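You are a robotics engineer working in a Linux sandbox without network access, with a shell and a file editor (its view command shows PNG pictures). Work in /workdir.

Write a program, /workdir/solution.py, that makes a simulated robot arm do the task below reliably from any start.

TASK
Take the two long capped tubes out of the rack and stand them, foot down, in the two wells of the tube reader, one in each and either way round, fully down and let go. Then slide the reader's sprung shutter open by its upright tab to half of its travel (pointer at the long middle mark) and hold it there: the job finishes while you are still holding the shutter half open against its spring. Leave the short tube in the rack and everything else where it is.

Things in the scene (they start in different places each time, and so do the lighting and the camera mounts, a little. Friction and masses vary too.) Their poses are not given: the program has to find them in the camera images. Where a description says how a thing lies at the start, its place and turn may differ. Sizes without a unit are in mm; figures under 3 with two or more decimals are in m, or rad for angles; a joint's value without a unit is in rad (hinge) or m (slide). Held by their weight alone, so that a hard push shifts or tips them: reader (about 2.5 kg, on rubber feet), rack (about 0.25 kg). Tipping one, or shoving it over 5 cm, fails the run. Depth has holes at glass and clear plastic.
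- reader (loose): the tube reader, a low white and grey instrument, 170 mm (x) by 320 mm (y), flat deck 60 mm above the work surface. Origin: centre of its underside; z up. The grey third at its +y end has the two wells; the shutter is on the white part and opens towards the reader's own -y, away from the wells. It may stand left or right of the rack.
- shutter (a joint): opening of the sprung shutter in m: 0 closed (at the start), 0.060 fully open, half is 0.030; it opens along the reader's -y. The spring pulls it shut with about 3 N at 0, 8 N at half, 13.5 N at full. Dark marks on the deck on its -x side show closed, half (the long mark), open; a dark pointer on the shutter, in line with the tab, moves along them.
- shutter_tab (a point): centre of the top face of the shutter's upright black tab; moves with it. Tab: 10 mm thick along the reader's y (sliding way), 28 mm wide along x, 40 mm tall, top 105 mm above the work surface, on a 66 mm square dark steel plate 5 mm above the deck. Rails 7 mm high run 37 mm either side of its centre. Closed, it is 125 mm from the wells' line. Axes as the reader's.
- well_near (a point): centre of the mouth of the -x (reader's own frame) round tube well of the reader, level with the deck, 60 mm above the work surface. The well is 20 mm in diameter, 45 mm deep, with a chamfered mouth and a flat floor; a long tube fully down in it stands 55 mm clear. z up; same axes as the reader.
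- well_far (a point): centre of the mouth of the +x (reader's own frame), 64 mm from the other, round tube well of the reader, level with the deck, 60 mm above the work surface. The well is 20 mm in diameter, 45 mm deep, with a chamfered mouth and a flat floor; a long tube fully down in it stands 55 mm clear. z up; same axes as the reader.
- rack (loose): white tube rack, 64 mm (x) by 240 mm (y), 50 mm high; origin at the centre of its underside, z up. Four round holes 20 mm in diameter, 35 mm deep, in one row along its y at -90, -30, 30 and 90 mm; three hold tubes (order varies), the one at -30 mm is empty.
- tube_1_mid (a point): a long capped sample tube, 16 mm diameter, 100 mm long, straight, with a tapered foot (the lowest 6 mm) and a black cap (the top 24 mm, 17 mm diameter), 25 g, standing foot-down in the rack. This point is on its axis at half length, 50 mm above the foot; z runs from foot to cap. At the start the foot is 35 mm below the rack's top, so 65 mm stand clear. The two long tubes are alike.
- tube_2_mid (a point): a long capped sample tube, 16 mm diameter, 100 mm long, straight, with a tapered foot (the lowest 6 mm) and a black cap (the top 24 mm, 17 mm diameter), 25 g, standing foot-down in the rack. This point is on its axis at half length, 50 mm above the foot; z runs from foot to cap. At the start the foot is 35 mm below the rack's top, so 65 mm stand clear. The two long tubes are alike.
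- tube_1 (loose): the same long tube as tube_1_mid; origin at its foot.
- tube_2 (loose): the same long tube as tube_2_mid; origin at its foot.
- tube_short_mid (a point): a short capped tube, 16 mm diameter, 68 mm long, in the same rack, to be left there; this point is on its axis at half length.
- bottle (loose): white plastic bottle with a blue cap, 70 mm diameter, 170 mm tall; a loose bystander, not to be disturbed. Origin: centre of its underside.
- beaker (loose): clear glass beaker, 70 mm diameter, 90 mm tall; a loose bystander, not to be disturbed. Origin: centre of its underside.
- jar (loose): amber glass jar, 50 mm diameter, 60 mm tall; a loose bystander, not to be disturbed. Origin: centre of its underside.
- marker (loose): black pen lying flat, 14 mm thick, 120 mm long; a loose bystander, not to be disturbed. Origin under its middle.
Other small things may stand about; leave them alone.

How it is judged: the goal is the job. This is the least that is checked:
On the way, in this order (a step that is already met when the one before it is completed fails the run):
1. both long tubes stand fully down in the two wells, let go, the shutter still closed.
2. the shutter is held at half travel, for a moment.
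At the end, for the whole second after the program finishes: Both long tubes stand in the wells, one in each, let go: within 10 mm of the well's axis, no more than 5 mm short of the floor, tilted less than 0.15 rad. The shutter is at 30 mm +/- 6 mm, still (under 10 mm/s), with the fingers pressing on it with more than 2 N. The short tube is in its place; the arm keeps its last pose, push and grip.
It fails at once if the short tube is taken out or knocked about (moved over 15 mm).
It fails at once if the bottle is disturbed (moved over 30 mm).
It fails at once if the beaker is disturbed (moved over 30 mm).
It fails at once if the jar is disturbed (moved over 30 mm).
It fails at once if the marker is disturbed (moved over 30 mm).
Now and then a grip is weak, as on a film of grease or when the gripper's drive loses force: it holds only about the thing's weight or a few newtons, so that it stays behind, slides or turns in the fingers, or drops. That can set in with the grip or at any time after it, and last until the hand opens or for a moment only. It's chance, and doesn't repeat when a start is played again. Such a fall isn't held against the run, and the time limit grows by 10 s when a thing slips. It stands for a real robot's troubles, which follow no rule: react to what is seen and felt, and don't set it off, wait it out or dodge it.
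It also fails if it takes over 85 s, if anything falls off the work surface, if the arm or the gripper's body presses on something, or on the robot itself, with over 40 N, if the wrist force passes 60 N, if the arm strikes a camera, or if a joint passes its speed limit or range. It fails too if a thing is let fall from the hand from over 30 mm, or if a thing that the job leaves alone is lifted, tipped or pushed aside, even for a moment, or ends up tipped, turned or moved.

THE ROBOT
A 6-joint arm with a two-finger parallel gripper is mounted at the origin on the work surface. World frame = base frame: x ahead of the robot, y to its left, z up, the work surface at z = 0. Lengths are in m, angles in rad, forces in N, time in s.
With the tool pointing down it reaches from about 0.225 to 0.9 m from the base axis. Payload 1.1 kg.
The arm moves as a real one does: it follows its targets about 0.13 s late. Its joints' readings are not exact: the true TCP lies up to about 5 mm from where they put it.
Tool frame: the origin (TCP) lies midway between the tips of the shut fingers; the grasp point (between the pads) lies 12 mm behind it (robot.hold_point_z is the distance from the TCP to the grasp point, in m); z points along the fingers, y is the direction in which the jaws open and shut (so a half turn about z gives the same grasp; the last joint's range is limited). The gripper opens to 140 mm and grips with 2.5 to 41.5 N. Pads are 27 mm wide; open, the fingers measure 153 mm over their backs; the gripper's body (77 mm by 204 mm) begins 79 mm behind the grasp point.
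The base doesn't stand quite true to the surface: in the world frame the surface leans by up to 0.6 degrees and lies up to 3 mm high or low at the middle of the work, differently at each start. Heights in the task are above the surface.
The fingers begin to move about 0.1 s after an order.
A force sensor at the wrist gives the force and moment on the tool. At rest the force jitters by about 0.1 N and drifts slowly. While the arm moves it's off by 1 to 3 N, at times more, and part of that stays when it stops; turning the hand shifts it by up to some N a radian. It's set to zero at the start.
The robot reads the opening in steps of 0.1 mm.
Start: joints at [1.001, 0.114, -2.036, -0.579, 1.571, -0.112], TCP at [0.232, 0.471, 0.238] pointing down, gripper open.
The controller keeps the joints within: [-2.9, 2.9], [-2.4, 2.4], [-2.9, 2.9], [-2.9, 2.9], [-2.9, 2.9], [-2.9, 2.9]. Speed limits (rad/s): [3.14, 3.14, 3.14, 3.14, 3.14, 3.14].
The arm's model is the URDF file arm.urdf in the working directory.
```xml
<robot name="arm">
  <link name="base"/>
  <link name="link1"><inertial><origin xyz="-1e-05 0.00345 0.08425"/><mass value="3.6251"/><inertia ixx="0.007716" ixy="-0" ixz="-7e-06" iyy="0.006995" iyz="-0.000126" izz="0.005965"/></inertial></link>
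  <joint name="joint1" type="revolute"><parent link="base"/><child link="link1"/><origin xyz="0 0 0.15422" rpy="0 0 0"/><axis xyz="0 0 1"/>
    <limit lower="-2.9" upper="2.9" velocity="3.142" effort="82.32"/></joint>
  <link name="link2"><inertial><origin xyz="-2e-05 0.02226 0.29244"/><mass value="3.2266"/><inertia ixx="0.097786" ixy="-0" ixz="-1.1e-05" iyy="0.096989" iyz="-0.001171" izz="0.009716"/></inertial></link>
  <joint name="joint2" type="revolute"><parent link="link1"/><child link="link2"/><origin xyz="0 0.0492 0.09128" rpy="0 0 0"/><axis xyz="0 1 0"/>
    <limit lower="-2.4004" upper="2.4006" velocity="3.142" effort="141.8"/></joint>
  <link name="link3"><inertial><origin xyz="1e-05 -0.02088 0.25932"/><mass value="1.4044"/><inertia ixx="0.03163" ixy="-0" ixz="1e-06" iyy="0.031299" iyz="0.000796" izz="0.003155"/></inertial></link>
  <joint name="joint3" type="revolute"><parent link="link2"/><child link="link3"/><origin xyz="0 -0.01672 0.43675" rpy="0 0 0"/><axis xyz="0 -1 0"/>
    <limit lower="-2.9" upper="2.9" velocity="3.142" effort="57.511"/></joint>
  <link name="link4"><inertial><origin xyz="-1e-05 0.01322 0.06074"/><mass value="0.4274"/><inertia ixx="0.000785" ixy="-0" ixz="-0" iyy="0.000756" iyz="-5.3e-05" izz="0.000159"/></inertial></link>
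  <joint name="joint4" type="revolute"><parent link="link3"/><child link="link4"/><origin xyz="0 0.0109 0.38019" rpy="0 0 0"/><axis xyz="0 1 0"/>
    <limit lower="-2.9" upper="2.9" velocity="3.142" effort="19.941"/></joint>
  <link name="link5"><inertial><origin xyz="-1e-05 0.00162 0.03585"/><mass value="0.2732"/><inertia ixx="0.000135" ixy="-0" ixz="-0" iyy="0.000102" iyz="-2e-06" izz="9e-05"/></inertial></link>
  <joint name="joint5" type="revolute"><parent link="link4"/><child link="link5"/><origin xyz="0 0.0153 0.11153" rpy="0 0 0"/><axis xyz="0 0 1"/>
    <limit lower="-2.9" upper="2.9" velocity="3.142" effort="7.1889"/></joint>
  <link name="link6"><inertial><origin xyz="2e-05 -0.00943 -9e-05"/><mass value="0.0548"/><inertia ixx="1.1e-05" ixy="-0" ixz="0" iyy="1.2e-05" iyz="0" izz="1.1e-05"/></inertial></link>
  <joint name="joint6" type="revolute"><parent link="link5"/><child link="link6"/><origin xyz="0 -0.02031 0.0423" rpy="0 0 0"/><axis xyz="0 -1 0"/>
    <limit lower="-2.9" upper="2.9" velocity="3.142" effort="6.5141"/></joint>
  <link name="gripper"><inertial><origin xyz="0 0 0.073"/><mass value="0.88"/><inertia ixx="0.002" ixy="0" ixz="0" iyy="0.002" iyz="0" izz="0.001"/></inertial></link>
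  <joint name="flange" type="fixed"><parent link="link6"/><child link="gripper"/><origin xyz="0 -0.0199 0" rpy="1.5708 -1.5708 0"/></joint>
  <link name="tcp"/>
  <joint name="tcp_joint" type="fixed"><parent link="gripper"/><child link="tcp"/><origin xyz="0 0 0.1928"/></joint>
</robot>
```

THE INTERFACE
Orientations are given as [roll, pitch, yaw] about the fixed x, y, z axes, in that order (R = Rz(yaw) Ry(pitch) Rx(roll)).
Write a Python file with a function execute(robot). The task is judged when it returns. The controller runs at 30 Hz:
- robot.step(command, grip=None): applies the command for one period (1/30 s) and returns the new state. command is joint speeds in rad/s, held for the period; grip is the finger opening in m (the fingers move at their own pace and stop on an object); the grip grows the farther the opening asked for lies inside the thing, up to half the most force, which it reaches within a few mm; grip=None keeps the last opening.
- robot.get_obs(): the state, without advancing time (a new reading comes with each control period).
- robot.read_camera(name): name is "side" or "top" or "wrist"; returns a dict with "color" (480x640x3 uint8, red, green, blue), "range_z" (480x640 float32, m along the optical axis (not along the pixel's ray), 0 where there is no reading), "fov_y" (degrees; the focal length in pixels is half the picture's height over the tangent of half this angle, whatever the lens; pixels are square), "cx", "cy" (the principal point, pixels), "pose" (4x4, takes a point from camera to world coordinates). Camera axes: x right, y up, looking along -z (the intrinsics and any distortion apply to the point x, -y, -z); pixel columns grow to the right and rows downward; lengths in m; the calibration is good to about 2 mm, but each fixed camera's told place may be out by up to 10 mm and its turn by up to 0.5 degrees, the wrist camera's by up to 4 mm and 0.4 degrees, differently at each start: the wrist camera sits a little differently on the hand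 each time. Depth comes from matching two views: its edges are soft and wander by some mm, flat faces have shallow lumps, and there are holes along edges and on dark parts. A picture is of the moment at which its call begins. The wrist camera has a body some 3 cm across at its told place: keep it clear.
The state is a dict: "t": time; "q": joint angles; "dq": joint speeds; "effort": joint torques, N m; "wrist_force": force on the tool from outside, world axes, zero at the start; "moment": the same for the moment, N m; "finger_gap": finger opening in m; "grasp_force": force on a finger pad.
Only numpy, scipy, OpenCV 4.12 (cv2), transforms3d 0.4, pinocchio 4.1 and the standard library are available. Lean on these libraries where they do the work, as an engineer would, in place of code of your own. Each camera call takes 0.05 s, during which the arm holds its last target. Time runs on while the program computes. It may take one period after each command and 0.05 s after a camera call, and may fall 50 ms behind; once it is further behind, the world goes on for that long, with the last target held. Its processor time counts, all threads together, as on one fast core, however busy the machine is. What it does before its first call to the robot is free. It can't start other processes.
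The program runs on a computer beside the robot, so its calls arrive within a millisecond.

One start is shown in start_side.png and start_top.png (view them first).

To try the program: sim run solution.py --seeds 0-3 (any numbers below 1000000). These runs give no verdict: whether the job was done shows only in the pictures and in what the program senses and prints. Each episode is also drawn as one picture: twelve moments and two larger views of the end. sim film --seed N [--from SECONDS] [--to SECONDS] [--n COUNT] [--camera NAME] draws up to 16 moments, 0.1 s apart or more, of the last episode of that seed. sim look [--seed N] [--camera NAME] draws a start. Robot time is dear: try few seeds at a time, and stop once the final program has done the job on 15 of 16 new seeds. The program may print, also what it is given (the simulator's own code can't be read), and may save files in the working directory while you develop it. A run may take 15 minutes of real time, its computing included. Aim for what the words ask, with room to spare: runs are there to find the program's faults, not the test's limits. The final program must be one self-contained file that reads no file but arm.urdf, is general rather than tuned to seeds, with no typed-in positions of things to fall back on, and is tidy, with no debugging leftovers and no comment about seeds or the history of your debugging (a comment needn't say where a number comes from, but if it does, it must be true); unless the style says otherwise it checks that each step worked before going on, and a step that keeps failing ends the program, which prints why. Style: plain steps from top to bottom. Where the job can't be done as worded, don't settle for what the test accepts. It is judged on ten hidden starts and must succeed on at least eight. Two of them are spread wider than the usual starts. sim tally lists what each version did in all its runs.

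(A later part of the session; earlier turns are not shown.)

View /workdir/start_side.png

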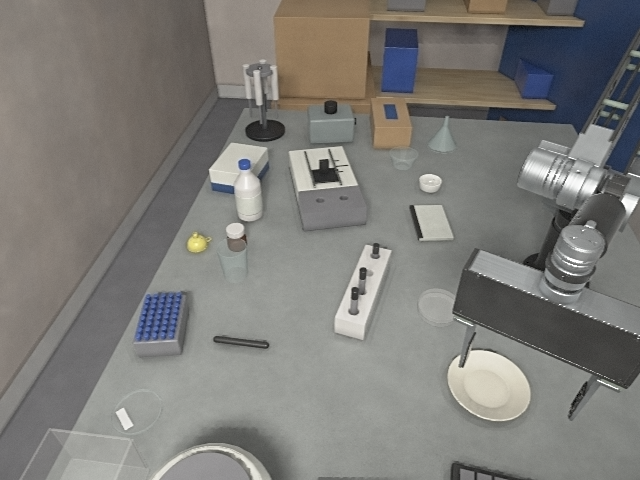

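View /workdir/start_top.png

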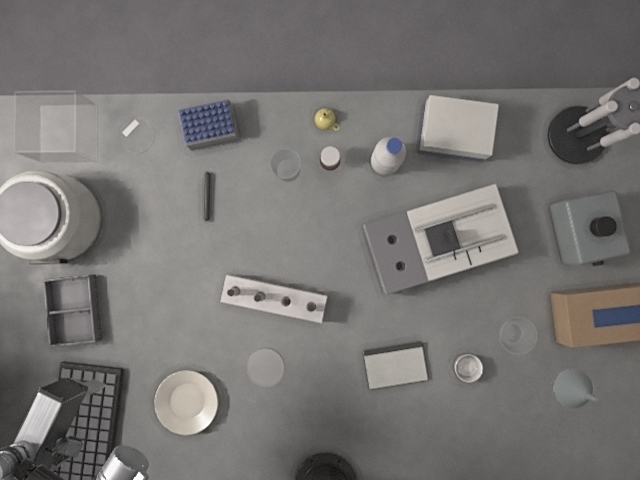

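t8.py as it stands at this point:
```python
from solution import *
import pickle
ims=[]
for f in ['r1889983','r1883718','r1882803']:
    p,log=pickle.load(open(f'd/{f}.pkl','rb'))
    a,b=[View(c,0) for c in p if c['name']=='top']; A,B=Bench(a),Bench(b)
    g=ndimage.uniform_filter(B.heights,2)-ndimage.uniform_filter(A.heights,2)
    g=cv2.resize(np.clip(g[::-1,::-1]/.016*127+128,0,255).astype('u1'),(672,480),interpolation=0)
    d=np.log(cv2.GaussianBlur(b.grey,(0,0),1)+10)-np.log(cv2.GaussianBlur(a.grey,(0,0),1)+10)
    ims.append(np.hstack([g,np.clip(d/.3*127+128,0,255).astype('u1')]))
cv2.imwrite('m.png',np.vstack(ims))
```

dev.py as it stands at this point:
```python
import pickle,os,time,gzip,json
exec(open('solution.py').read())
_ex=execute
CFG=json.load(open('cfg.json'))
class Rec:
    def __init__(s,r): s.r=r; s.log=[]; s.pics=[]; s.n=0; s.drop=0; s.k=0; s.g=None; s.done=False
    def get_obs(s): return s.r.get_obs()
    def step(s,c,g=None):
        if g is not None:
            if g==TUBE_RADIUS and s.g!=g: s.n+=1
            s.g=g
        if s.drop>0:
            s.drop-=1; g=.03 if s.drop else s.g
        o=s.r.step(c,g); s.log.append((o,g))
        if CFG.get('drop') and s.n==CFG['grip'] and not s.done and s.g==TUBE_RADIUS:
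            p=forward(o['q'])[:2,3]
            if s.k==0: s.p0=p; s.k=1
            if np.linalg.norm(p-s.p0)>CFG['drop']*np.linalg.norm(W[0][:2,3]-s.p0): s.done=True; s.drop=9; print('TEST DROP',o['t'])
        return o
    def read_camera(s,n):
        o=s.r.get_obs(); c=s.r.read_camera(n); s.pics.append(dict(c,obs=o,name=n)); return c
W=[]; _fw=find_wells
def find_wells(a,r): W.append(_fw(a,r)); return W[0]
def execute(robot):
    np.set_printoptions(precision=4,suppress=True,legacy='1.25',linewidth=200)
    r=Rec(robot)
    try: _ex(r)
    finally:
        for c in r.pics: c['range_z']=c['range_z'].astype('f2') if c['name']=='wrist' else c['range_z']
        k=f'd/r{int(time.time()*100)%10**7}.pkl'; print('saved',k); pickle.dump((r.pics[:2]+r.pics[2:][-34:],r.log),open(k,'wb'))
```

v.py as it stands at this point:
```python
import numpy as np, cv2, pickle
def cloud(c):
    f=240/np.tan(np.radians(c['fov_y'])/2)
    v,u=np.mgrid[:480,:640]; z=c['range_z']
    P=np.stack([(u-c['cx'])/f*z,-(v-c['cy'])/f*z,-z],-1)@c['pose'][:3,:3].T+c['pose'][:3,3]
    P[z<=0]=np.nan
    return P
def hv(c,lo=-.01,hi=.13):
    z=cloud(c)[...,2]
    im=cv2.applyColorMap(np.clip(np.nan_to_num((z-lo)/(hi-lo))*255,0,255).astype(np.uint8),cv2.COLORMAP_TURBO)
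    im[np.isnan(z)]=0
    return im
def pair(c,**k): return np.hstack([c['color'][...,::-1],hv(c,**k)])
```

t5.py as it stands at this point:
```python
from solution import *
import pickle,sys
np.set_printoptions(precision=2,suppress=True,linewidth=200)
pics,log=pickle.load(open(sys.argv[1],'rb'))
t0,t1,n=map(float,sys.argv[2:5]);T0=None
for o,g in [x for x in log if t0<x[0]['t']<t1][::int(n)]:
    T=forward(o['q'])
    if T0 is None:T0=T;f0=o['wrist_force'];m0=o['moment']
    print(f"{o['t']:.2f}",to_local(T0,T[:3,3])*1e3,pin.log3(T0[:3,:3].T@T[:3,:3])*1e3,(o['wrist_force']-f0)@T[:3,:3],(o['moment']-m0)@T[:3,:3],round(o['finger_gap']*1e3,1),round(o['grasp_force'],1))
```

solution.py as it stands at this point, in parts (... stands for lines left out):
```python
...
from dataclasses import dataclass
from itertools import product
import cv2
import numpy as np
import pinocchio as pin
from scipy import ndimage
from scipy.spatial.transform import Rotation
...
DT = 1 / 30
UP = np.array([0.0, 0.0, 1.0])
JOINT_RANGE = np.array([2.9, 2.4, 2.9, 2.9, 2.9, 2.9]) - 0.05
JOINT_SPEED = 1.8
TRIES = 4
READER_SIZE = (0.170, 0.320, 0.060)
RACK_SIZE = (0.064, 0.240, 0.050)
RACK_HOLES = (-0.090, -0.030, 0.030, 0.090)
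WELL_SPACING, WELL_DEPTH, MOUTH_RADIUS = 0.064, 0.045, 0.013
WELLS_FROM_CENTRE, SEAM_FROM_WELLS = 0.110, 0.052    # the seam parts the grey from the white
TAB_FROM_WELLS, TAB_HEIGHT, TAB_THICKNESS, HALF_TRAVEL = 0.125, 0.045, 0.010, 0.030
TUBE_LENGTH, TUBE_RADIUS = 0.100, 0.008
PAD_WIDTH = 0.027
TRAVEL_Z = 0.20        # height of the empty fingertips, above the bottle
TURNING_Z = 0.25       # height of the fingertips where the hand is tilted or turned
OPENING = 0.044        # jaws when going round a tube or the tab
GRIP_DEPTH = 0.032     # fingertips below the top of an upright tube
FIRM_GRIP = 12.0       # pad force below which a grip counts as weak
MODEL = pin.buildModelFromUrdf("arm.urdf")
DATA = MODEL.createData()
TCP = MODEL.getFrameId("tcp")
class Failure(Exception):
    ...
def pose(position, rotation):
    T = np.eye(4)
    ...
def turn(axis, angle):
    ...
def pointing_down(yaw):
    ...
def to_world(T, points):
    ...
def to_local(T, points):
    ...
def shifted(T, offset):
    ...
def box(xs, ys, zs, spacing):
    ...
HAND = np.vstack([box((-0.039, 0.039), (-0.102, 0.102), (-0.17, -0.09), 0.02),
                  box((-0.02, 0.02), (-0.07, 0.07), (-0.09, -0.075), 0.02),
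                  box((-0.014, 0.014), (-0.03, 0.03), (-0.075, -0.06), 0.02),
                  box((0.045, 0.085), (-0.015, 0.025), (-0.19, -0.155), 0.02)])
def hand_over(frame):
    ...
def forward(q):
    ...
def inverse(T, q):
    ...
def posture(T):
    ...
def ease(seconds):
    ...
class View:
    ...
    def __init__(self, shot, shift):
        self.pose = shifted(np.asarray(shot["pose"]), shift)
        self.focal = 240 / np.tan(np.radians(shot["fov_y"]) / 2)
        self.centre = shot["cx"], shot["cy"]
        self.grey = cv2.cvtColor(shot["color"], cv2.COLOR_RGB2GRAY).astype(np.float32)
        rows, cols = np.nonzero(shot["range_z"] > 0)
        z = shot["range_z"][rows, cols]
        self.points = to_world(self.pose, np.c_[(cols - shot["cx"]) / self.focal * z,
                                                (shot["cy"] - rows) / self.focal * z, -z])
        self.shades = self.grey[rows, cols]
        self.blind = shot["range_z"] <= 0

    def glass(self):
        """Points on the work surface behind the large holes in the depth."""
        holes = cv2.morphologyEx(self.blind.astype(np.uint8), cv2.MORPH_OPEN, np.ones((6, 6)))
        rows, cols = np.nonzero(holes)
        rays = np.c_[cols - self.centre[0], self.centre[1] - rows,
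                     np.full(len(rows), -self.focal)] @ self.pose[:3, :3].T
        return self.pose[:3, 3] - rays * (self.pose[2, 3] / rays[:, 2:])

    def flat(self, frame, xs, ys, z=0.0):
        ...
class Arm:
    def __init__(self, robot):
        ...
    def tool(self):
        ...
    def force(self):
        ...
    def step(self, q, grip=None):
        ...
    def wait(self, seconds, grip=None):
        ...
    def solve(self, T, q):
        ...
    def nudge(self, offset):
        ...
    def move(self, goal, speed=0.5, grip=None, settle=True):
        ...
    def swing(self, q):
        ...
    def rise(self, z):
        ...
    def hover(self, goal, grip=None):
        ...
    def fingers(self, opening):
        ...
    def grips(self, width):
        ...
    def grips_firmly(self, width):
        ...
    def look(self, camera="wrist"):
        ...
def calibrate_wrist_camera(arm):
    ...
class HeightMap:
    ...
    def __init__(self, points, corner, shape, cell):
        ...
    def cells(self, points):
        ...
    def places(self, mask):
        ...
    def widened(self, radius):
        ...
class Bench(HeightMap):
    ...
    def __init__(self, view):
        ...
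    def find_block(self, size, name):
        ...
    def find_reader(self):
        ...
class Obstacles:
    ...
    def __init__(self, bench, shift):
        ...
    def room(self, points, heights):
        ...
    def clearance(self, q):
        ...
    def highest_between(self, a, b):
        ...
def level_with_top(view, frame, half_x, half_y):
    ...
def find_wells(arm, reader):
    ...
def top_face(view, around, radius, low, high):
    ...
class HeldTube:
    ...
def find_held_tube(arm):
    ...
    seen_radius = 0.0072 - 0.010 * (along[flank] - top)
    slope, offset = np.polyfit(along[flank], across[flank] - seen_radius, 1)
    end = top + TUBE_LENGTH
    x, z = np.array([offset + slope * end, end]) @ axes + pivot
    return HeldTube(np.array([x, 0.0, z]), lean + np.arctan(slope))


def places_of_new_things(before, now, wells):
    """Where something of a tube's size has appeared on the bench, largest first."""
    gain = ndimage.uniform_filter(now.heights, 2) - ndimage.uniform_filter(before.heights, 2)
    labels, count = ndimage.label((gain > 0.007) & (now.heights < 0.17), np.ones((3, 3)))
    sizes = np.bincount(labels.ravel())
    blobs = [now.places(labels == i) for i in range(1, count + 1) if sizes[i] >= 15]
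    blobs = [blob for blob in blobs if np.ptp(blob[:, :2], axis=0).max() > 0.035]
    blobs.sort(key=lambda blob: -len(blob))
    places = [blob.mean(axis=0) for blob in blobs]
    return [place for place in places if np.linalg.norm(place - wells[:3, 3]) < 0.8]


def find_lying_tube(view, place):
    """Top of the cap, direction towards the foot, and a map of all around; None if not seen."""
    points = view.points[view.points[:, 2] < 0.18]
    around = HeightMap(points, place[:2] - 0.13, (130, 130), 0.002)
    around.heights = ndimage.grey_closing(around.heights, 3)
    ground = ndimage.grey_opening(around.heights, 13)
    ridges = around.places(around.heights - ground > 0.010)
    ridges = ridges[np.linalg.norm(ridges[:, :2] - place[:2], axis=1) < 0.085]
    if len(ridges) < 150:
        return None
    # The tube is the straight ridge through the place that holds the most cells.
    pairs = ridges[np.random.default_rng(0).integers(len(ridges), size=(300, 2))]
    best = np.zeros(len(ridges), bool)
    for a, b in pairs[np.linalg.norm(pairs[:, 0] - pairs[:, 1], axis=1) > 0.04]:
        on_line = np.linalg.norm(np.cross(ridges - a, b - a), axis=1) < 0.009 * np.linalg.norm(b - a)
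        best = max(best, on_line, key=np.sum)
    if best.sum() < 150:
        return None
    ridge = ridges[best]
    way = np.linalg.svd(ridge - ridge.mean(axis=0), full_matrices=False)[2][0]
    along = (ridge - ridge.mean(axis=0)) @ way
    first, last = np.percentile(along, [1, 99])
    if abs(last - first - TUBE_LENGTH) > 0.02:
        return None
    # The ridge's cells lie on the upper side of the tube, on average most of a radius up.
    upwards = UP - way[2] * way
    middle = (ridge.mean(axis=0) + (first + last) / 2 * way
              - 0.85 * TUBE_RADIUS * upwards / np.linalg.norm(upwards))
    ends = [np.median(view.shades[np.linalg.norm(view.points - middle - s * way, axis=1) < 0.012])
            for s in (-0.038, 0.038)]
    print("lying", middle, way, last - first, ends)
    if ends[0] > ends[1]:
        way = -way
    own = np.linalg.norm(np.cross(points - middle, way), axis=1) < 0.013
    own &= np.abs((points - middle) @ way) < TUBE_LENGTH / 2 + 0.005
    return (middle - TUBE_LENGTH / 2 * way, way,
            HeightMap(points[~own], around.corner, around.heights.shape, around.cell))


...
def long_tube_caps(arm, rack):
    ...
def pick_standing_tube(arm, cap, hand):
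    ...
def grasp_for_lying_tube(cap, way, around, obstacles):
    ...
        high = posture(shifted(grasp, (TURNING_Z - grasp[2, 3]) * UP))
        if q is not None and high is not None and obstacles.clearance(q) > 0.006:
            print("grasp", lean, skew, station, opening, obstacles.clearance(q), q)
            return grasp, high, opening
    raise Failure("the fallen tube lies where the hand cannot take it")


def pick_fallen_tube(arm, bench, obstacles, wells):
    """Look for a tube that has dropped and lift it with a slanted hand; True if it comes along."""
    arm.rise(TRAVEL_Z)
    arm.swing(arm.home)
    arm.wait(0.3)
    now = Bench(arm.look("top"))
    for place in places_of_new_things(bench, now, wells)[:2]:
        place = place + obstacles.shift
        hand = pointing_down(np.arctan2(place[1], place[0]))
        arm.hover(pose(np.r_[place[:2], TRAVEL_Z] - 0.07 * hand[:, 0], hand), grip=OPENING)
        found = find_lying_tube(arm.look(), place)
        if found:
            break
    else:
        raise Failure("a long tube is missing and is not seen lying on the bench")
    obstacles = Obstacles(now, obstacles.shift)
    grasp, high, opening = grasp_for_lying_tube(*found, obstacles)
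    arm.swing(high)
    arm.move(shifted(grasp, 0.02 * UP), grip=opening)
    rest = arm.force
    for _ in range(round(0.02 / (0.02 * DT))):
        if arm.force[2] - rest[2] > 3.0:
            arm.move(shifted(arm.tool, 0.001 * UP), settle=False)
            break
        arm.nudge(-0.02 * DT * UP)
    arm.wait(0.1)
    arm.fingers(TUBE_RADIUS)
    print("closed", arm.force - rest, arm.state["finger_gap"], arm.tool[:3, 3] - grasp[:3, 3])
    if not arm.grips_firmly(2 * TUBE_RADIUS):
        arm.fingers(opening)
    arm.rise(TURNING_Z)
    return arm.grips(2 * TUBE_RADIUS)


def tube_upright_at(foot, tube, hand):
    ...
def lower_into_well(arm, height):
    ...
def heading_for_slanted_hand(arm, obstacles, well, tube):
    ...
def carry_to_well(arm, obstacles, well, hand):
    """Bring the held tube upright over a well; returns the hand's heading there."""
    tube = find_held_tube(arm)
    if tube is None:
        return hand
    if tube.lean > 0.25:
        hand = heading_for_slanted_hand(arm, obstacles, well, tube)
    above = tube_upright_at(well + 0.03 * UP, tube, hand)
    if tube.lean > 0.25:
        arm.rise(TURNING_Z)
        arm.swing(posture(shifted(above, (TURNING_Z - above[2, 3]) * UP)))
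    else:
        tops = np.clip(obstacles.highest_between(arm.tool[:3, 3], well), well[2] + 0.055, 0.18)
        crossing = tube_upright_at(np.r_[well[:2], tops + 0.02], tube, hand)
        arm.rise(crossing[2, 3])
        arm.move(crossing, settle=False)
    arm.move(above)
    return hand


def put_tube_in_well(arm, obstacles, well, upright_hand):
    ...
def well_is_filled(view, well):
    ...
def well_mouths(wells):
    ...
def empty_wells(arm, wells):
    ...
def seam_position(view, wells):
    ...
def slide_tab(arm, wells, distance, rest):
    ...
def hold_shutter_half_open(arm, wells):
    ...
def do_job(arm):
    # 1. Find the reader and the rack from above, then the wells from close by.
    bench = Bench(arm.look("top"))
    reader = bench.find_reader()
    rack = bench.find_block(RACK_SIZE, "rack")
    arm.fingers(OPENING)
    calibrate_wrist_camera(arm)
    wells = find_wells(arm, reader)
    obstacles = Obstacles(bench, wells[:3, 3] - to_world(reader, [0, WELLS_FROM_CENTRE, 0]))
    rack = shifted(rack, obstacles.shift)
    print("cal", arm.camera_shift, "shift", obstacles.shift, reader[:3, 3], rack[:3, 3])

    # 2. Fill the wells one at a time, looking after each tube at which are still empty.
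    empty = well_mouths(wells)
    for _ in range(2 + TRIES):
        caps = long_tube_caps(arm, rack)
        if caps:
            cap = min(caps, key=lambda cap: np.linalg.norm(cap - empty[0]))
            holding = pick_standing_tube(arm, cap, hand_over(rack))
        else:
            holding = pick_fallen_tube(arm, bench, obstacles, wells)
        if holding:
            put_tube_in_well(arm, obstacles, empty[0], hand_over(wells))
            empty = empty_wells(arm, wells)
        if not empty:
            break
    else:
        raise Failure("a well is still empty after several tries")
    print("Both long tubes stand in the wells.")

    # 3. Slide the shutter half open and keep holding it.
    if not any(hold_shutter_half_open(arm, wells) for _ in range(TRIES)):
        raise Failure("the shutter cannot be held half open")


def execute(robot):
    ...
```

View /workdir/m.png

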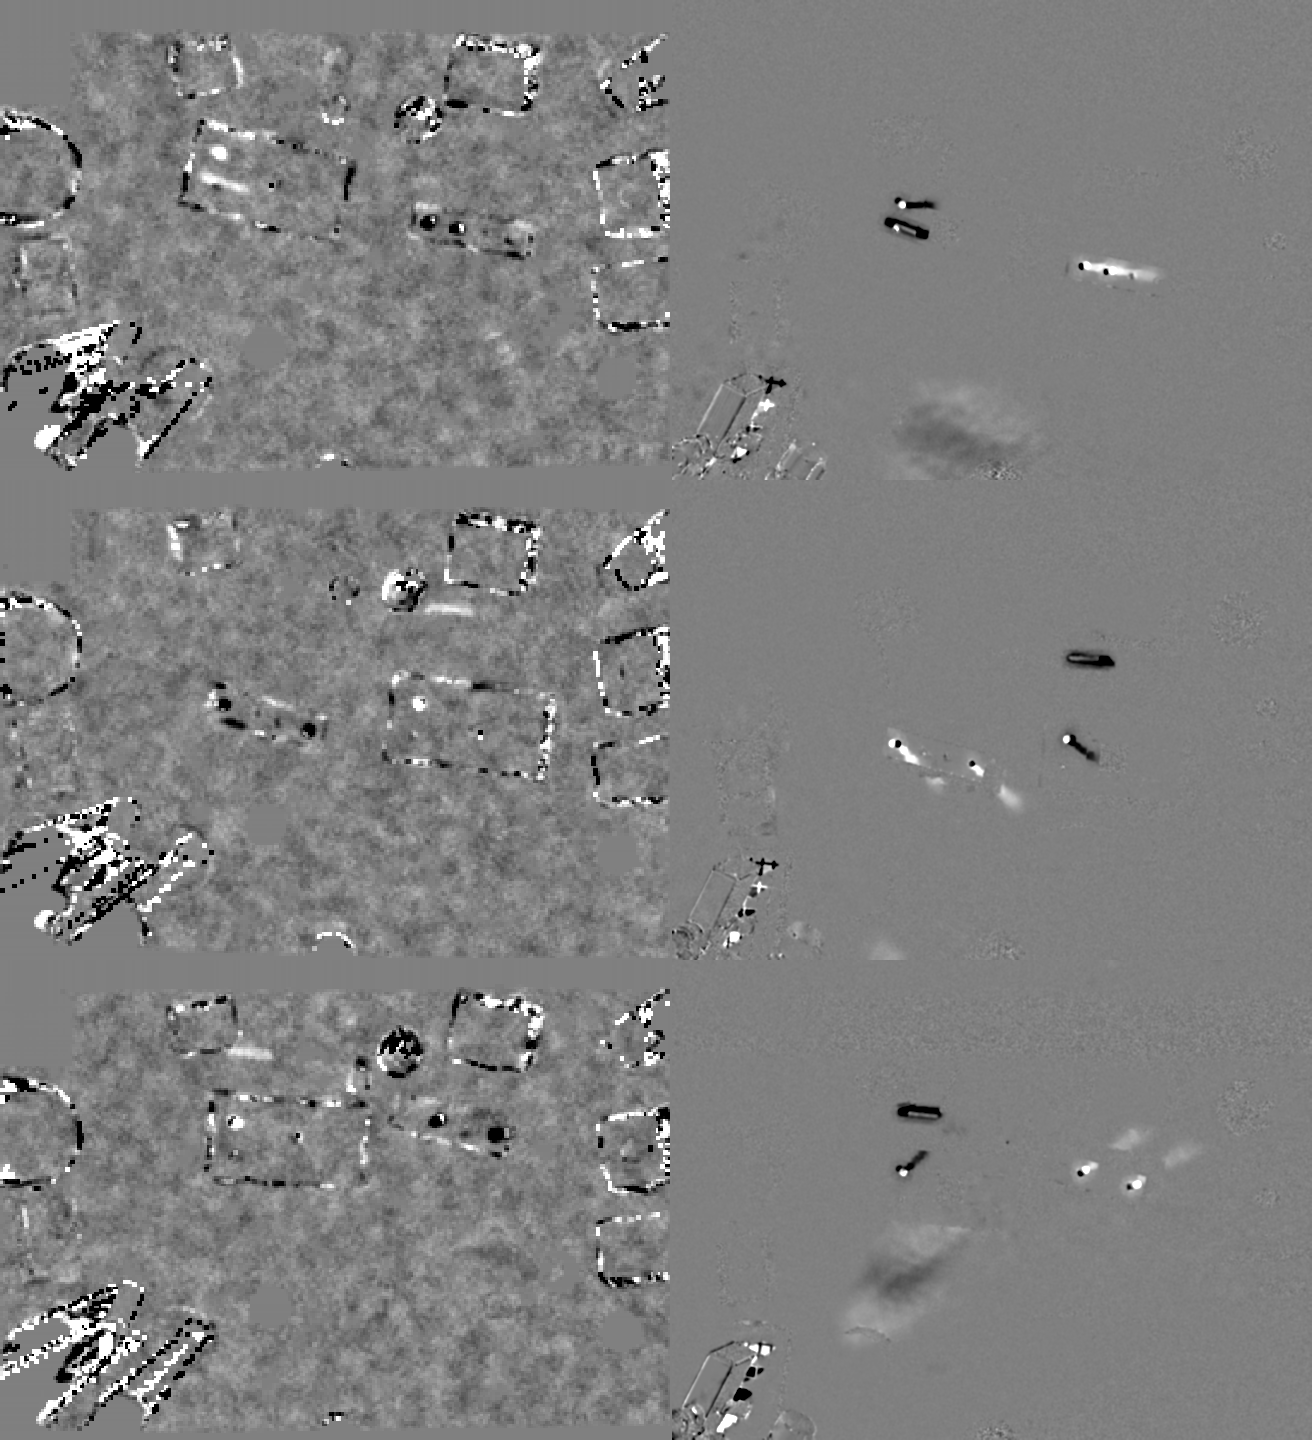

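```bash
cd /workdir; head -7 edit.py > e0.py; cat e0.py > edit2.py; cat >> edit2.py <<'E'
rep('''        rows, cols = np.nonzero(shot["range_z"] > 0)
        z = shot["range_z"][rows, cols]
''','''        self.depth = np.asarray(shot["range_z"])
        self.pixels = rows, cols = np.nonzero(self.depth > 0)
        z = self.depth[rows, cols]
''')
rep('''        self.blind = shot["range_z"] <= 0
''','')
rep('self.blind.astype(np.uint8), cv2.MORPH_OPEN, np.ones((6, 6)))','np.uint8(self.depth <= 0), cv2.MORPH_OPEN, np.ones((6, 6)))')
between('def places_of_new_things','def find_lying_tube','''def places_of_new_things(before, now):
    """Places that have become darker and higher between two top views, the largest first."""
    old, new = (np.log(cv2.GaussianBlur(view.grey, (0, 0), 1) + 10) for view in (before, now))
    patches, count = ndimage.label(ndimage.binary_closing(new - old < -0.12, np.ones((7, 7))))
    patches = patches[now.pixels]
    gain = (before.depth - now.depth)[now.pixels]
    raised = (gain > 0.005) & (gain < 0.08) & (now.points[:, 2] < 0.15) & (patches > 0)
    points, patches = now.points[raised], patches[raised]
    blobs = sorted((points[patches == i] for i in range(1, count + 1)), key=len, reverse=True)
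    return [blob.mean(axis=0) for blob in blobs if len(blob) >= 25]


''')
rep('def pick_fallen_tube(arm, bench, obstacles, wells):','def pick_fallen_tube(arm, first_view, shift):')
rep('''    now = Bench(arm.look("top"))
    for place in places_of_new_things(bench, now, wells)[:2]:
        place = place + obstacles.shift
''','''    view = arm.look("top")
    for place in places_of_new_things(first_view, view)[:3]:
        place = place + shift
''')
rep('''    obstacles = Obstacles(now, obstacles.shift)
    grasp, high, opening = grasp_for_lying_tube(*found, obstacles)
''','''    grasp, high, opening = grasp_for_lying_tube(*found, Obstacles(Bench(view), shift))
''')
rep('''    bench = Bench(arm.look("top"))
''','''    first_view = arm.look("top")
    bench = Bench(first_view)
''')
rep('        if caps:\n','        if len(caps) >= len(empty):\n')
rep('pick_fallen_tube(arm, bench, obstacles, wells)','pick_fallen_tube(arm, first_view, obstacles.shift)')
rep('arm.move(crossing, settle=False)','arm.move(crossing, speed=0.4, settle=False)')
open('solution.py','w').write(s)
E
python edit2.py; cat > t8.py <<'E'
from solution import *
import pickle
np.set_printoptions(precision=3,suppress=True)
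for f in ['r1889983','r1883718','r1882803']:
    p,log=pickle.load(open(f'd/{f}.pkl','rb'))
    a,b=[View(c,0) for c in p if c['name']=='top']; print(places_of_new_things(a,b))
E
python t8.py; echo '{"drop":0.5,"grip":2}' > cfg.json; sim run dev.py --seeds 5-8 | grep -v '^    \(foot\|cal\|tab\)'
```

```text
[array([0.617, 0.225, 0.066]), array([0.677, 0.22 , 0.078])]
[array([ 0.729, -0.237,  0.003]), array([ 0.526, -0.183,  0.077])]
[array([0.806, 0.18 , 0.018]), array([0.667, 0.196, 0.082])]
seed 5: ran (68.04 s, 1.02 s of it while the program computed)
  peaks (forces smoothed over 0.04 s; joint_speed as a share of its limit): {'wrist_N': 28.04, 'joint_speed': 0.57}
  printed:
    lifted 10.5 HeldTube(foot=array([0.0011, 0.    , 0.0691]), lean=0.028069042543306805) 3.0579593405127525
    The grip on the tube did not hold; letting go to try again.
    lifted 17.6167 HeldTube(foot=array([-0.0008,  0.    ,  0.0681]), lean=0.003208438335701034) 20.729012893571053
    TEST DROP 19.0167
    held 20.1833 None 0.0
    The tube has slipped out of the fingers.
    cap None
    cap None
    lying [ 0.5406 -0.2148  0.0697] [ 0.1968 -0.9804  0.0056] 0.09499828739091346 [120.0, 59.0]
    grasp 0.8726646259971648 -0.25 0.022 0.034 0.0125343921672071 [-0.7039  0.6348 -1.7511 -0.3488  2.1031 -2.3521]
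    closed [0.6772 2.6341 8.8531] 0.015768 [ 0.0014 -0.0008  0.0019]
    heading (0.024648284627879206, 1.0471975511965976)
    held 37.0833 HeldTube(foot=array([0.054 , 0.    , 0.0512]), lean=0.847935655978712) 20.395915122580845
    lowered 0.04902585750524694 [0.1 1.7 5.3]
    held 40.1 HeldTube(foot=array([0.0576, 0.    , 0.0475]), lean=0.9094951234526677) 20.25011763988516
    cap [-0.0014  0.0016  0.0546]
    cap None
    lifted 49.6667 HeldTube(foot=array([0.0003, 0.    , 0.0678]), lean=0.01002861017559381) 20.714049830312433
    held 53.0 HeldTube(foot=array([0.0006, 0.    , 0.0679]), lean=0.013067350826401633) 20.714094154100167
    lowered 0.004495254288437507 [-0.4  0.1  3.9]
    held 54.5417 HeldTube(foot=array([0.0014, 0.    , 0.0678]), lean=0.02134691387254717) 20.708682588519878
    lowered 0.047024422873049594 [1.1 0.  3.8]
    held 57.425 HeldTube(foot=array([0.0032, 0.    , 0.0676]), lean=0.04498271411676726) 20.719867432198953
    cap [-0.0014  0.0015  0.0547]
    cap [ 0.0054 -0.0003  0.0545]
    Both long tubes stand in the wells.
    shutter -0.05275000000000001 0.027917953483418162 [0.6158 8.4788 4.4439] 20.745791494846344
    shutter -0.05275000000000001 0.029815807555537338 [0.3655 8.6572 4.1926] 20.745030641555786
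    The shutter is held 29.8 mm open.
    saved d/r1915701.pkl
seed 6: ran (39.0 s, 1.83 s of it while the program computed)
  peaks (forces smoothed over 0.04 s; joint_speed as a share of its limit): {'wrist_N': 6.69, 'joint_speed': 0.56}
  printed:
    lifted 10.2333 HeldTube(foot=array([0.0004, 0.    , 0.0674]), lean=0.010186629220187118) 20.747103517642245
    held 13.6667 HeldTube(foot=array([-0.0004,  0.    ,  0.0673]), lean=-0.0005175239986359402) 20.747068311902694
    lowered 0.04742617674481887 [-0.6 -0.5  4.1]
    held 16.55 HeldTube(foot=array([-0.0006,  0.    ,  0.0674]), lean=-0.0031018882883112643) 20.742087459148024
    cap [-0.0007  0.0003  0.0549]
    cap None
    lifted 25.4833 HeldTube(foot=array([-0.0005,  0.    ,  0.0677]), lean=-0.001748536619190319) 20.750142900506034
    TEST DROP 27.675
    held 29.5417 None 0.0
    The tube has slipped out of the fingers.
    cap [-0.0007 -0.0003  0.055 ]
    cap None
    lying [0.5987 0.055  0.0825] [0.0622 0.9945 0.0847] 0.09201306266171952 [95.0, 51.0]
    Stopped: the fallen tube lies where the hand cannot take it.
    saved d/r1908211.pkl
seed 7: ran (38.4 s, 1.8 s of it while the program computed)
  peaks (forces smoothed over 0.04 s; joint_speed as a share of its limit): {'wrist_N': 6.7, 'joint_speed': 0.54}
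  printed:
    lifted 11.625 HeldTube(foot=array([0.   , 0.   , 0.068]), lean=0.0006712803598678263) 20.743587457991453
    held 14.5583 HeldTube(foot=array([-0.0002,  0.    ,  0.0681]), lean=-0.004820560165244063) 20.74377817392815
    lowered 0.04702542530931204 [-0.2  0.4  4.2]
    held 17.4083 HeldTube(foot=array([-0.0009,  0.    ,  0.068 ]), lean=-0.011439674819434547) 20.738371556944912
    cap [-0.0005 -0.0009  0.0549]
    cap None
    lifted 26.0917 HeldTube(foot=array([-0.0004,  0.    ,  0.068 ]), lean=-0.006401892731961442) 20.746121298288926
    TEST DROP 28.1167
    held 29.75 None 0.0
    The tube has slipped out of the fingers.
    cap [-0.0009 -0.001   0.0551]
    cap None
    lying [0.7079 0.0538 0.017 ] [ 0.7145 -0.6996  0.0047] 0.09425715659878023 [100.0, 50.0]
    Stopped: the fallen tube lies where the hand cannot take it.
    saved d/r1908351.pkl
seed 8: ran (59.52 s, 1.43 s of it while the program computed)
  peaks (forces smoothed over 0.04 s; joint_speed as a share of its limit): {'wrist_N': 9.39, 'joint_speed': 0.57}
  printed:
    lifted 10.2917 HeldTube(foot=array([-0.0011,  0.    ,  0.0675]), lean=-0.015099274438936125) 20.749069643206894
    held 13.425 HeldTube(foot=array([-0.0002,  0.    ,  0.0676]), lean=-0.0007710264180743436) 20.74934537988156
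    lowered 0.04622644023757883 [-0.2 -0.4  3.7]
    held 16.2083 HeldTube(foot=array([-0.0013,  0.    ,  0.0675]), lean=-0.017012431462010157) 20.74539591029179
    cap [ 0.0008 -0.0009  0.0555]
    cap None
    lifted 24.475 HeldTube(foot=array([-0.0019,  0.    ,  0.0678]), lean=-0.009016043412814504) 20.750022483989596
    TEST DROP 26.2083
    held 27.6083 None 0.0
    The tube has slipped out of the fingers.
    cap [ 0.0004 -0.0007  0.0554]
    cap None
    lying [0.5834 0.2318 0.0712] [0.4121 0.9111 0.0058] 0.09759311678286978 [106.0, 55.0]
    grasp 0.8726646259971648 0 0.014 0.034 0.03089027374696819 [ 0.4607  0.8068 -1.3543 -0.0196  1.1549  2.5799]
    closed [ 0.1599 -0.0123 -0.0432] 0.015768 [ 0.0002 -0.0003 -0.0006]
    heading (0.024847276871265887, 4.71238898038469)
    held 43.65 HeldTube(foot=array([0.0567, 0.    , 0.0513]), lean=0.8625935743099105) 20.646708137355745
    lowered 0.047828462815310925 [-0.5 -0.3  5. ]
    held 46.5667 HeldTube(foot=array([0.0572, 0.    , 0.0505]), lean=0.8712376332875096) 20.88000609073788
    cap [ 0.0006 -0.001   0.0555]
    cap [-0.0012  0.001   0.0551]
    Both long tubes stand in the wells.
    shutter -0.05150000000000001 0.027963107691877348 [-1.2831  8.1789  4.0584] 20.74911117553711
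    shutter -0.05175000000000001 0.029623329218245564 [-0.317   8.5712  3.6689] 20.749129056930542
    The shutter is held 29.6 mm open.
    saved d/r1912586.pkl
seed 5 drawn, picture: /workdir/pics/film_17_5.png
seed 6 drawn, picture: /workdir/pics/film_17_6.png
seed 7 drawn, picture: /workdir/pics/film_17_7.png
seed 8 drawn, picture: /workdir/pics/film_17_8.png
4 run
```

```bash
cd /workdir; python -c "
from v import *
ims=[]
for f,t in [('r1915701',22),('r1908211',30),('r1908351',30)]:
    p,log=pickle.load(open(f'd/{f}.pkl','rb'))
    i=[i for i,c in enumerate(p) if c['name']=='top'][-1]
    ims.append(np.hstack([p[i]['color'][...,::-1],p[i+1]['color'][...,::-1]]))
cv2.imwrite('m.png',np.vstack(ims))"; python t5.py d/r1915701.pkl 30 34 2;  python t5.py d/r1915701.pkl 9 11.6 3
```

View /workdir/m.png

```text
30.03 [0. 0. 0.] [ 0.  0. -0.] [0. 0. 0.] [0. 0. 0.] 44.0 0.0
30.10 [ 2.79  2.48 -2.95] [  32.98   16.79 -101.69] [ 0.5  -1.26 -0.44] [-0.02 -0.04 -0.06] 44.0 0.0
30.17 [ 5.56  5.   -6.26] [  63.89   38.07 -203.77] [-0.06  0.14 -0.05] [-0.06 -0.06 -0.05] 44.0 0.0
30.23 [ 8.24  7.54 -9.88] [  92.     63.46 -304.76] [-0.06 -1.03 -0.08] [-0.02 -0.1  -0.05] 44.0 0.0
30.30 [ 10.84  10.05 -13.7 ] [ 116.72   92.26 -403.35] [-0.32 -0.45 -0.5 ] [-0.04 -0.14 -0.06] 44.0 0.0
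30.37 [ 13.29  12.56 -17.71] [ 137.55  123.63 -498.25] [-0.18 -1.46 -0.21] [-0.02 -0.19 -0.07] 44.0 0.0
30.43 [ 15.58  15.   -21.79] [ 154.36  156.59 -588.24] [-0.78 -1.03 -0.75] [ 0.01 -0.25 -0.07] 44.0 0.0
30.50 [ 17.68  17.36 -25.84] [ 167.2   190.12 -672.31] [-1.08 -1.19 -0.53] [ 0.01 -0.28 -0.07] 44.0 0.0
30.57 [ 19.59  19.59 -29.8 ] [ 176.27  223.16 -749.61] [-0.37 -1.15 -0.85] [ 0.05 -0.32 -0.07] 44.0 0.0
30.63 [ 21.28  21.7  -33.55] [ 182.03  254.76 -819.38] [-0.39 -1.63 -0.64] [ 0.07 -0.34 -0.05] 44.0 0.0
30.70 [ 22.76  23.61 -37.02] [ 185.07  284.06 -881.14] [-0.68 -1.24 -0.49] [ 0.08 -0.36 -0.06] 44.0 0.0
30.77 [ 24.02  25.31 -40.15] [ 186.04  310.37 -934.52] [-0.77 -1.17 -0.65] [ 0.11 -0.36 -0.05] 44.0 0.0
30.83 [ 25.07  26.78 -42.84] [ 185.65  333.18 -979.38] [-1.03 -1.43 -0.82] [ 0.12 -0.38 -0.04] 44.0 0.0
30.90 [ 25.9  28.  -45.1] [  184.4    352.1  -1015.85] [-1.35 -1.87 -0.78] [ 0.15 -0.4  -0.05] 44.0 0.0
30.97 [ 26.56  28.96 -46.89] [  182.84   367.13 -1044.26] [-1.29 -2.07 -0.89] [ 0.15 -0.41 -0.03] 44.0 0.0
31.03 [ 27.03  29.65 -48.21] [  181.44   378.27 -1065.12] [-1.29 -1.76 -1.1 ] [ 0.18 -0.39 -0.03] 44.0 0.0
31.10 [ 27.37  30.1  -49.13] [  180.28   385.94 -1079.34] [-1.46 -2.29 -0.74] [ 0.18 -0.42 -0.04] 44.0 0.0
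31.17 [ 27.61  30.27 -49.69] [  179.51   390.64 -1087.98] [-1.34 -2.15 -1.01] [ 0.18 -0.41 -0.04] 44.0 0.0
31.23 [ 27.76  30.27 -49.97] [  179.12   392.99 -1092.42] [-1.55 -2.22 -0.94] [ 0.2  -0.42 -0.02] 44.0 0.0
31.30 [ 27.85  30.2  -50.09] [  178.81   393.95 -1094.36] [-1.25 -2.13 -1.01] [ 0.2  -0.41 -0.03] 44.0 0.0
31.37 [ 27.96  30.44 -49.74] [  178.49   394.32 -1095.16] [-1.06 -2.   -1.39] [ 0.22 -0.37 -0.02] 37.8 0.0
31.43 [ 28.14  32.2  -46.77] [  174.82   394.03 -1096.85] [-0.31 -2.01 -1.61] [ 0.2  -0.35 -0.04] 34.9 0.0
31.50 [ 27.59  35.04 -38.07] [  173.06   393.82 -1097.67] [-0.52 -1.9  -1.76] [ 0.22 -0.35 -0.02] 34.2 0.0
31.57 [ 26.33  39.19 -23.47] [  173.21   393.84 -1097.64] [-1.16 -2.57 -1.79] [ 0.2  -0.36 -0.04] 34.0 0.0
31.63 [24.57 44.6  -3.89] [  174.29   393.99 -1097.2 ] [-1.48 -2.47 -1.48] [ 0.19 -0.37 -0.01] 34.0 0.0
31.70 [22.41 50.67 18.94] [  176.48   394.31 -1096.33] [-2.02 -1.79 -0.48] [ 0.2  -0.41 -0.03] 34.0 0.0
31.77 [20.03 56.72 42.71] [  179.54   394.75 -1095.05] [-2.84 -1.73 -0.57] [ 0.19 -0.41 -0.03] 34.0 0.0
31.83 [17.68 62.21 64.75] [  182.77   395.3  -1093.54] [-1.73 -1.52 -0.15] [ 0.2  -0.47 -0.03] 34.0 0.0
31.90 [15.64 66.56 82.84] [  185.81   395.78 -1092.07] [-2.   -1.75  0.18] [ 0.21 -0.47 -0.02] 34.0 0.0
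31.97 [14.25 69.51 95.34] [  187.92   396.14 -1091.12] [-1.91 -1.42  0.23] [ 0.19 -0.49 -0.03] 34.0 0.0
32.03 [ 13.61  71.22 101.81] [  188.23   396.2  -1090.93] [-2.03 -2.36 -0.19] [ 0.22 -0.47 -0.03] 34.0 0.0
32.10 [ 13.78  72.25 103.08] [  185.53   395.82 -1092.02] [-1.94 -2.25 -0.49] [ 0.21 -0.45 -0.04] 34.0 0.0
32.17 [ 14.12  72.8  102.69] [  182.74   395.42 -1093.19] [-1.57 -2.31 -0.82] [ 0.21 -0.44 -0.04] 34.0 0.0
32.23 [ 14.25  72.93 102.36] [  181.66   395.25 -1093.6 ] [-1.11 -1.93 -0.65] [ 0.2  -0.41 -0.02] 34.0 0.0
32.30 [ 14.33  72.99 102.09] [  180.94   395.15 -1093.92] [-1.26 -2.08 -0.92] [ 0.2  -0.41 -0.04] 34.0 0.0
32.37 [ 14.37  73.04 102.01] [  180.61   395.08 -1094.08] [-1.34 -2.09 -0.72] [ 0.2  -0.43 -0.04] 34.0 0.0
32.43 [ 14.5   73.29 101.94] [  179.29   394.91 -1094.6 ] [-1.12 -2.09 -0.9 ] [ 0.22 -0.41 -0.04] 34.0 0.0
32.50 [ 14.52  73.63 102.55] [  178.36   394.78 -1094.97] [-1.21 -1.96 -1.05] [ 0.23 -0.42 -0.03] 34.0 0.0
32.57 [ 14.3   73.86 104.04] [  178.98   394.84 -1094.72] [-1.13 -2.01 -0.99] [ 0.2  -0.4  -0.05] 34.0 0.0
32.63 [ 14.03  74.08 105.83] [  180.02   394.99 -1094.32] [-1.32 -2.14 -0.89] [ 0.22 -0.41 -0.03] 34.0 0.0
32.70 [ 13.8   74.37 107.52] [  180.78   395.1  -1093.99] [-1.42 -2.17 -0.75] [ 0.2  -0.43 -0.03] 34.0 0.0
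32.77 [ 13.64  74.71 109.03] [  181.15   395.16 -1093.88] [-1.81 -2.08 -0.76] [ 0.19 -0.43 -0.03] 34.0 0.0
32.83 [ 13.49  75.09 110.44] [  181.34   395.2  -1093.76] [-1.43 -1.72 -0.74] [ 0.2  -0.44 -0.03] 34.0 0.0
32.90 [ 13.38  75.45 111.77] [  181.42   395.23 -1093.73] [-1.57 -2.07 -0.78] [ 0.2  -0.42 -0.04] 34.0 0.0
32.97 [ 13.26  75.81 113.07] [  181.46   395.22 -1093.72] [-1.16 -2.02 -0.83] [ 0.2  -0.43 -0.03] 34.0 0.0
33.03 [ 13.15  76.17 114.38] [  181.5    395.22 -1093.71] [-1.35 -2.23 -0.88] [ 0.21 -0.43 -0.04] 34.0 0.0
33.10 [ 12.97  76.57 115.67] [  181.51   395.26 -1093.57] [-1.47 -1.9  -0.8 ] [ 0.19 -0.41 -0.03] 34.0 0.0
33.17 [ 12.81  76.99 116.93] [  181.44   395.3  -1093.45] [-1.44 -1.87 -0.84] [ 0.19 -0.41 -0.03] 34.0 0.0
33.23 [ 12.7   77.36 118.19] [  181.38   395.31 -1093.47] [-1.1  -2.12 -0.76] [ 0.19 -0.41 -0.04] 34.0 0.0
33.30 [ 12.58  77.72 119.5 ] [  181.46   395.29 -1093.46] [-1.23 -1.76 -0.82] [ 0.19 -0.41 -0.05] 34.0 0.0
33.37 [ 12.69  78.12 120.48] [  180.89   395.95 -1093.4 ] [ 1.22 -2.95 -4.01] [0.45 0.13 0.01] 34.0 1.9
33.43 [ 12.8   78.31 120.71] [  180.47   396.23 -1093.47] [ 3.26 -4.16 -5.92] [0.71 0.53 0.08] 34.0 3.1
33.50 [ 12.83  78.35 120.69] [  180.25   396.22 -1093.55] [ 3.39 -4.35 -5.54] [0.75 0.54 0.09] 34.0 3.2
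33.57 [ 10.77  77.6  121.56] [  185.84   392.13 -1090.58] [ 14.03 -23.31 -19.61] [4.87 2.66 0.45] 26.8 15.3
33.63 [ 10.59  77.63 121.12] [  184.9    395.47 -1089.05] [ 0.28 -5.8  -5.94] [0.17 0.24 0.07] 16.2 11.6
33.70 [ 13.64  78.65 119.57] [  176.22   401.48 -1092.19] [ 7.55 -0.49 -5.98] [-0.01  1.36  0.06] 15.8 25.7
33.77 [ 13.83  78.68 119.5 ] [  176.08   401.17 -1092.65] [ 6.52 -1.26 -6.07] [0.13 1.2  0.06] 15.8 25.4
33.83 [ 13.84  78.68 119.48] [  176.04   401.14 -1092.7 ] [ 6.55 -1.24 -6.06] [0.11 1.18 0.07] 15.8 25.4
33.90 [ 13.83  78.67 119.49] [  176.08   401.15 -1092.66] [ 6.55 -1.25 -5.86] [0.11 1.2  0.06] 15.8 25.4
33.97 [ 13.71  78.57 119.34] [  176.62   400.72 -1092.64] [ 3.89  0.09 -3.56] [-0.19  0.68  0.02] 15.8 24.3
9.03 [0. 0. 0.] [ 0.  0. -0.] [0. 0. 0.] [0. 0. 0.] 44.0 0.0
9.13 [-0.55  0.16  6.33] [-0.67 -2.2  -0.01] [-0.07 -0.46 -0.24] [-0.    0.01  0.  ] 44.0 0.0
9.23 [ 0.14 -0.05  6.46] [0.16 0.55 0.  ] [ 0.14 -0.12 -0.93] [-0.01  0.03  0.01] 44.0 0.0
9.33 [ 0.3  -0.11  6.31] [ 0.4   1.27 -0.01] [ 0.2  -0.17 -1.01] [-0.02  0.02  0.02] 44.0 0.0
9.43 [ 0.37 -0.12  6.15] [ 0.49  1.67 -0.01] [ 0.07 -0.14 -0.88] [-0.01  0.    0.01] 44.0 0.0
9.53 [ 0.4  -0.13  6.1 ] [ 0.53  1.8  -0.01] [ 0.03 -0.05 -0.97] [-0.02  0.02  0.  ] 36.6 0.0
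9.63 [ 0.39 -0.15  6.08] [ 0.64  1.8  -0.01] [ 0.16 -0.13 -0.92] [0.05 0.01 0.02] 17.0 0.2
9.73 [ 0.41 -0.04  6.11] [0.6  1.73 0.19] [ 0.12 -0.07 -0.78] [-0.02  0.02  0.02] 16.0 20.7
9.83 [ 0.43 -0.    6.11] [0.59 1.72 0.31] [ 0.01 -0.24 -0.8 ] [0.01 0.01 0.02] 15.9 20.8
9.93 [0.42 0.01 5.42] [0.75 2.17 0.33] [ 0.34 -0.26 -0.41] [-0.01  0.04  0.  ] 16.4 3.2
10.03 [-1.    0.44  1.68] [-0.49 -1.93  0.33] [-0.26  0.16 -0.11] [-0.05 -0.01  0.02] 16.4 3.1
10.13 [-0.23  0.19 -7.51] [0.31 0.67 0.31] [ 0.18 -0.54 -0.9 ] [-0.01  0.01  0.  ] 16.4 3.1
10.23 [  1.01  -0.18 -15.24] [1.69 5.18 0.31] [ 0.45 -0.15 -1.02] [-0.    0.01  0.01] 16.4 3.1
10.33 [  0.89  -0.14 -16.76] [1.47 4.54 0.34] [ 0.16 -0.12 -0.69] [-0.04  0.03  0.02] 16.4 3.1
10.43 [  0.56  -0.04 -16.5 ] [1.01 3.1  0.31] [ 0.17 -0.2  -0.42] [-0.02  0.02  0.02] 16.4 3.1
10.58 [  0.38   0.02 -16.02] [0.68 1.95 0.35] [ 0.15 -0.07 -0.39] [-0.03  0.    0.02] 16.4 3.1
10.68 [  0.29   0.05 -15.68] [0.46 1.28 0.33] [-0.09 -0.2  -0.56] [-0.03  0.01  0.  ] 16.4 3.1
10.78 [  1.07  -0.19 -14.08] [0.96 2.83 0.32] [ 0.48 -0.33 -1.07] [-0.01  0.02  0.01] 16.4 3.1
10.88 [ 1.33 -0.28 -8.37] [1.2  3.62 0.29] [-0.01  0.25 -0.88] [-0.01  0.02  0.01] 16.4 3.1
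10.98 [ 0.39  0.02 -0.22] [0.25 0.52 0.34] [-0.12 -0.34 -0.61] [-0.02  0.01  0.01] 16.4 3.1
11.08 [-0.28  0.22  5.05] [-0.43 -1.81  0.33] [ 0.22 -0.42 -0.23] [-0.04  0.01  0.01] 16.4 3.1
11.18 [0.09 0.11 5.69] [-0.   -0.29  0.34] [ 0.15 -0.19 -0.35] [-0.01  0.02  0.02] 16.4 3.1
11.28 [0.28 0.05 5.57] [0.25 0.5  0.33] [-0.01 -0.09 -0.38] [-0.04  0.04  0.03] 16.4 3.1
11.38 [0.33 0.05 5.52] [0.29 0.71 0.32] [ 0.18 -0.21 -0.38] [-0.02  0.01  0.01] 16.4 3.1
11.48 [0.41 0.02 5.35] [0.44 1.14 0.33] [ 0.1  -0.13 -0.75] [-0.02  0.02  0.01] 18.9 0.0
11.58 [0.47 0.   5.19] [0.55 1.5  0.34] [ 0.24 -0.22 -0.67] [-0.02  0.01  0.01] 36.3 0.0
```

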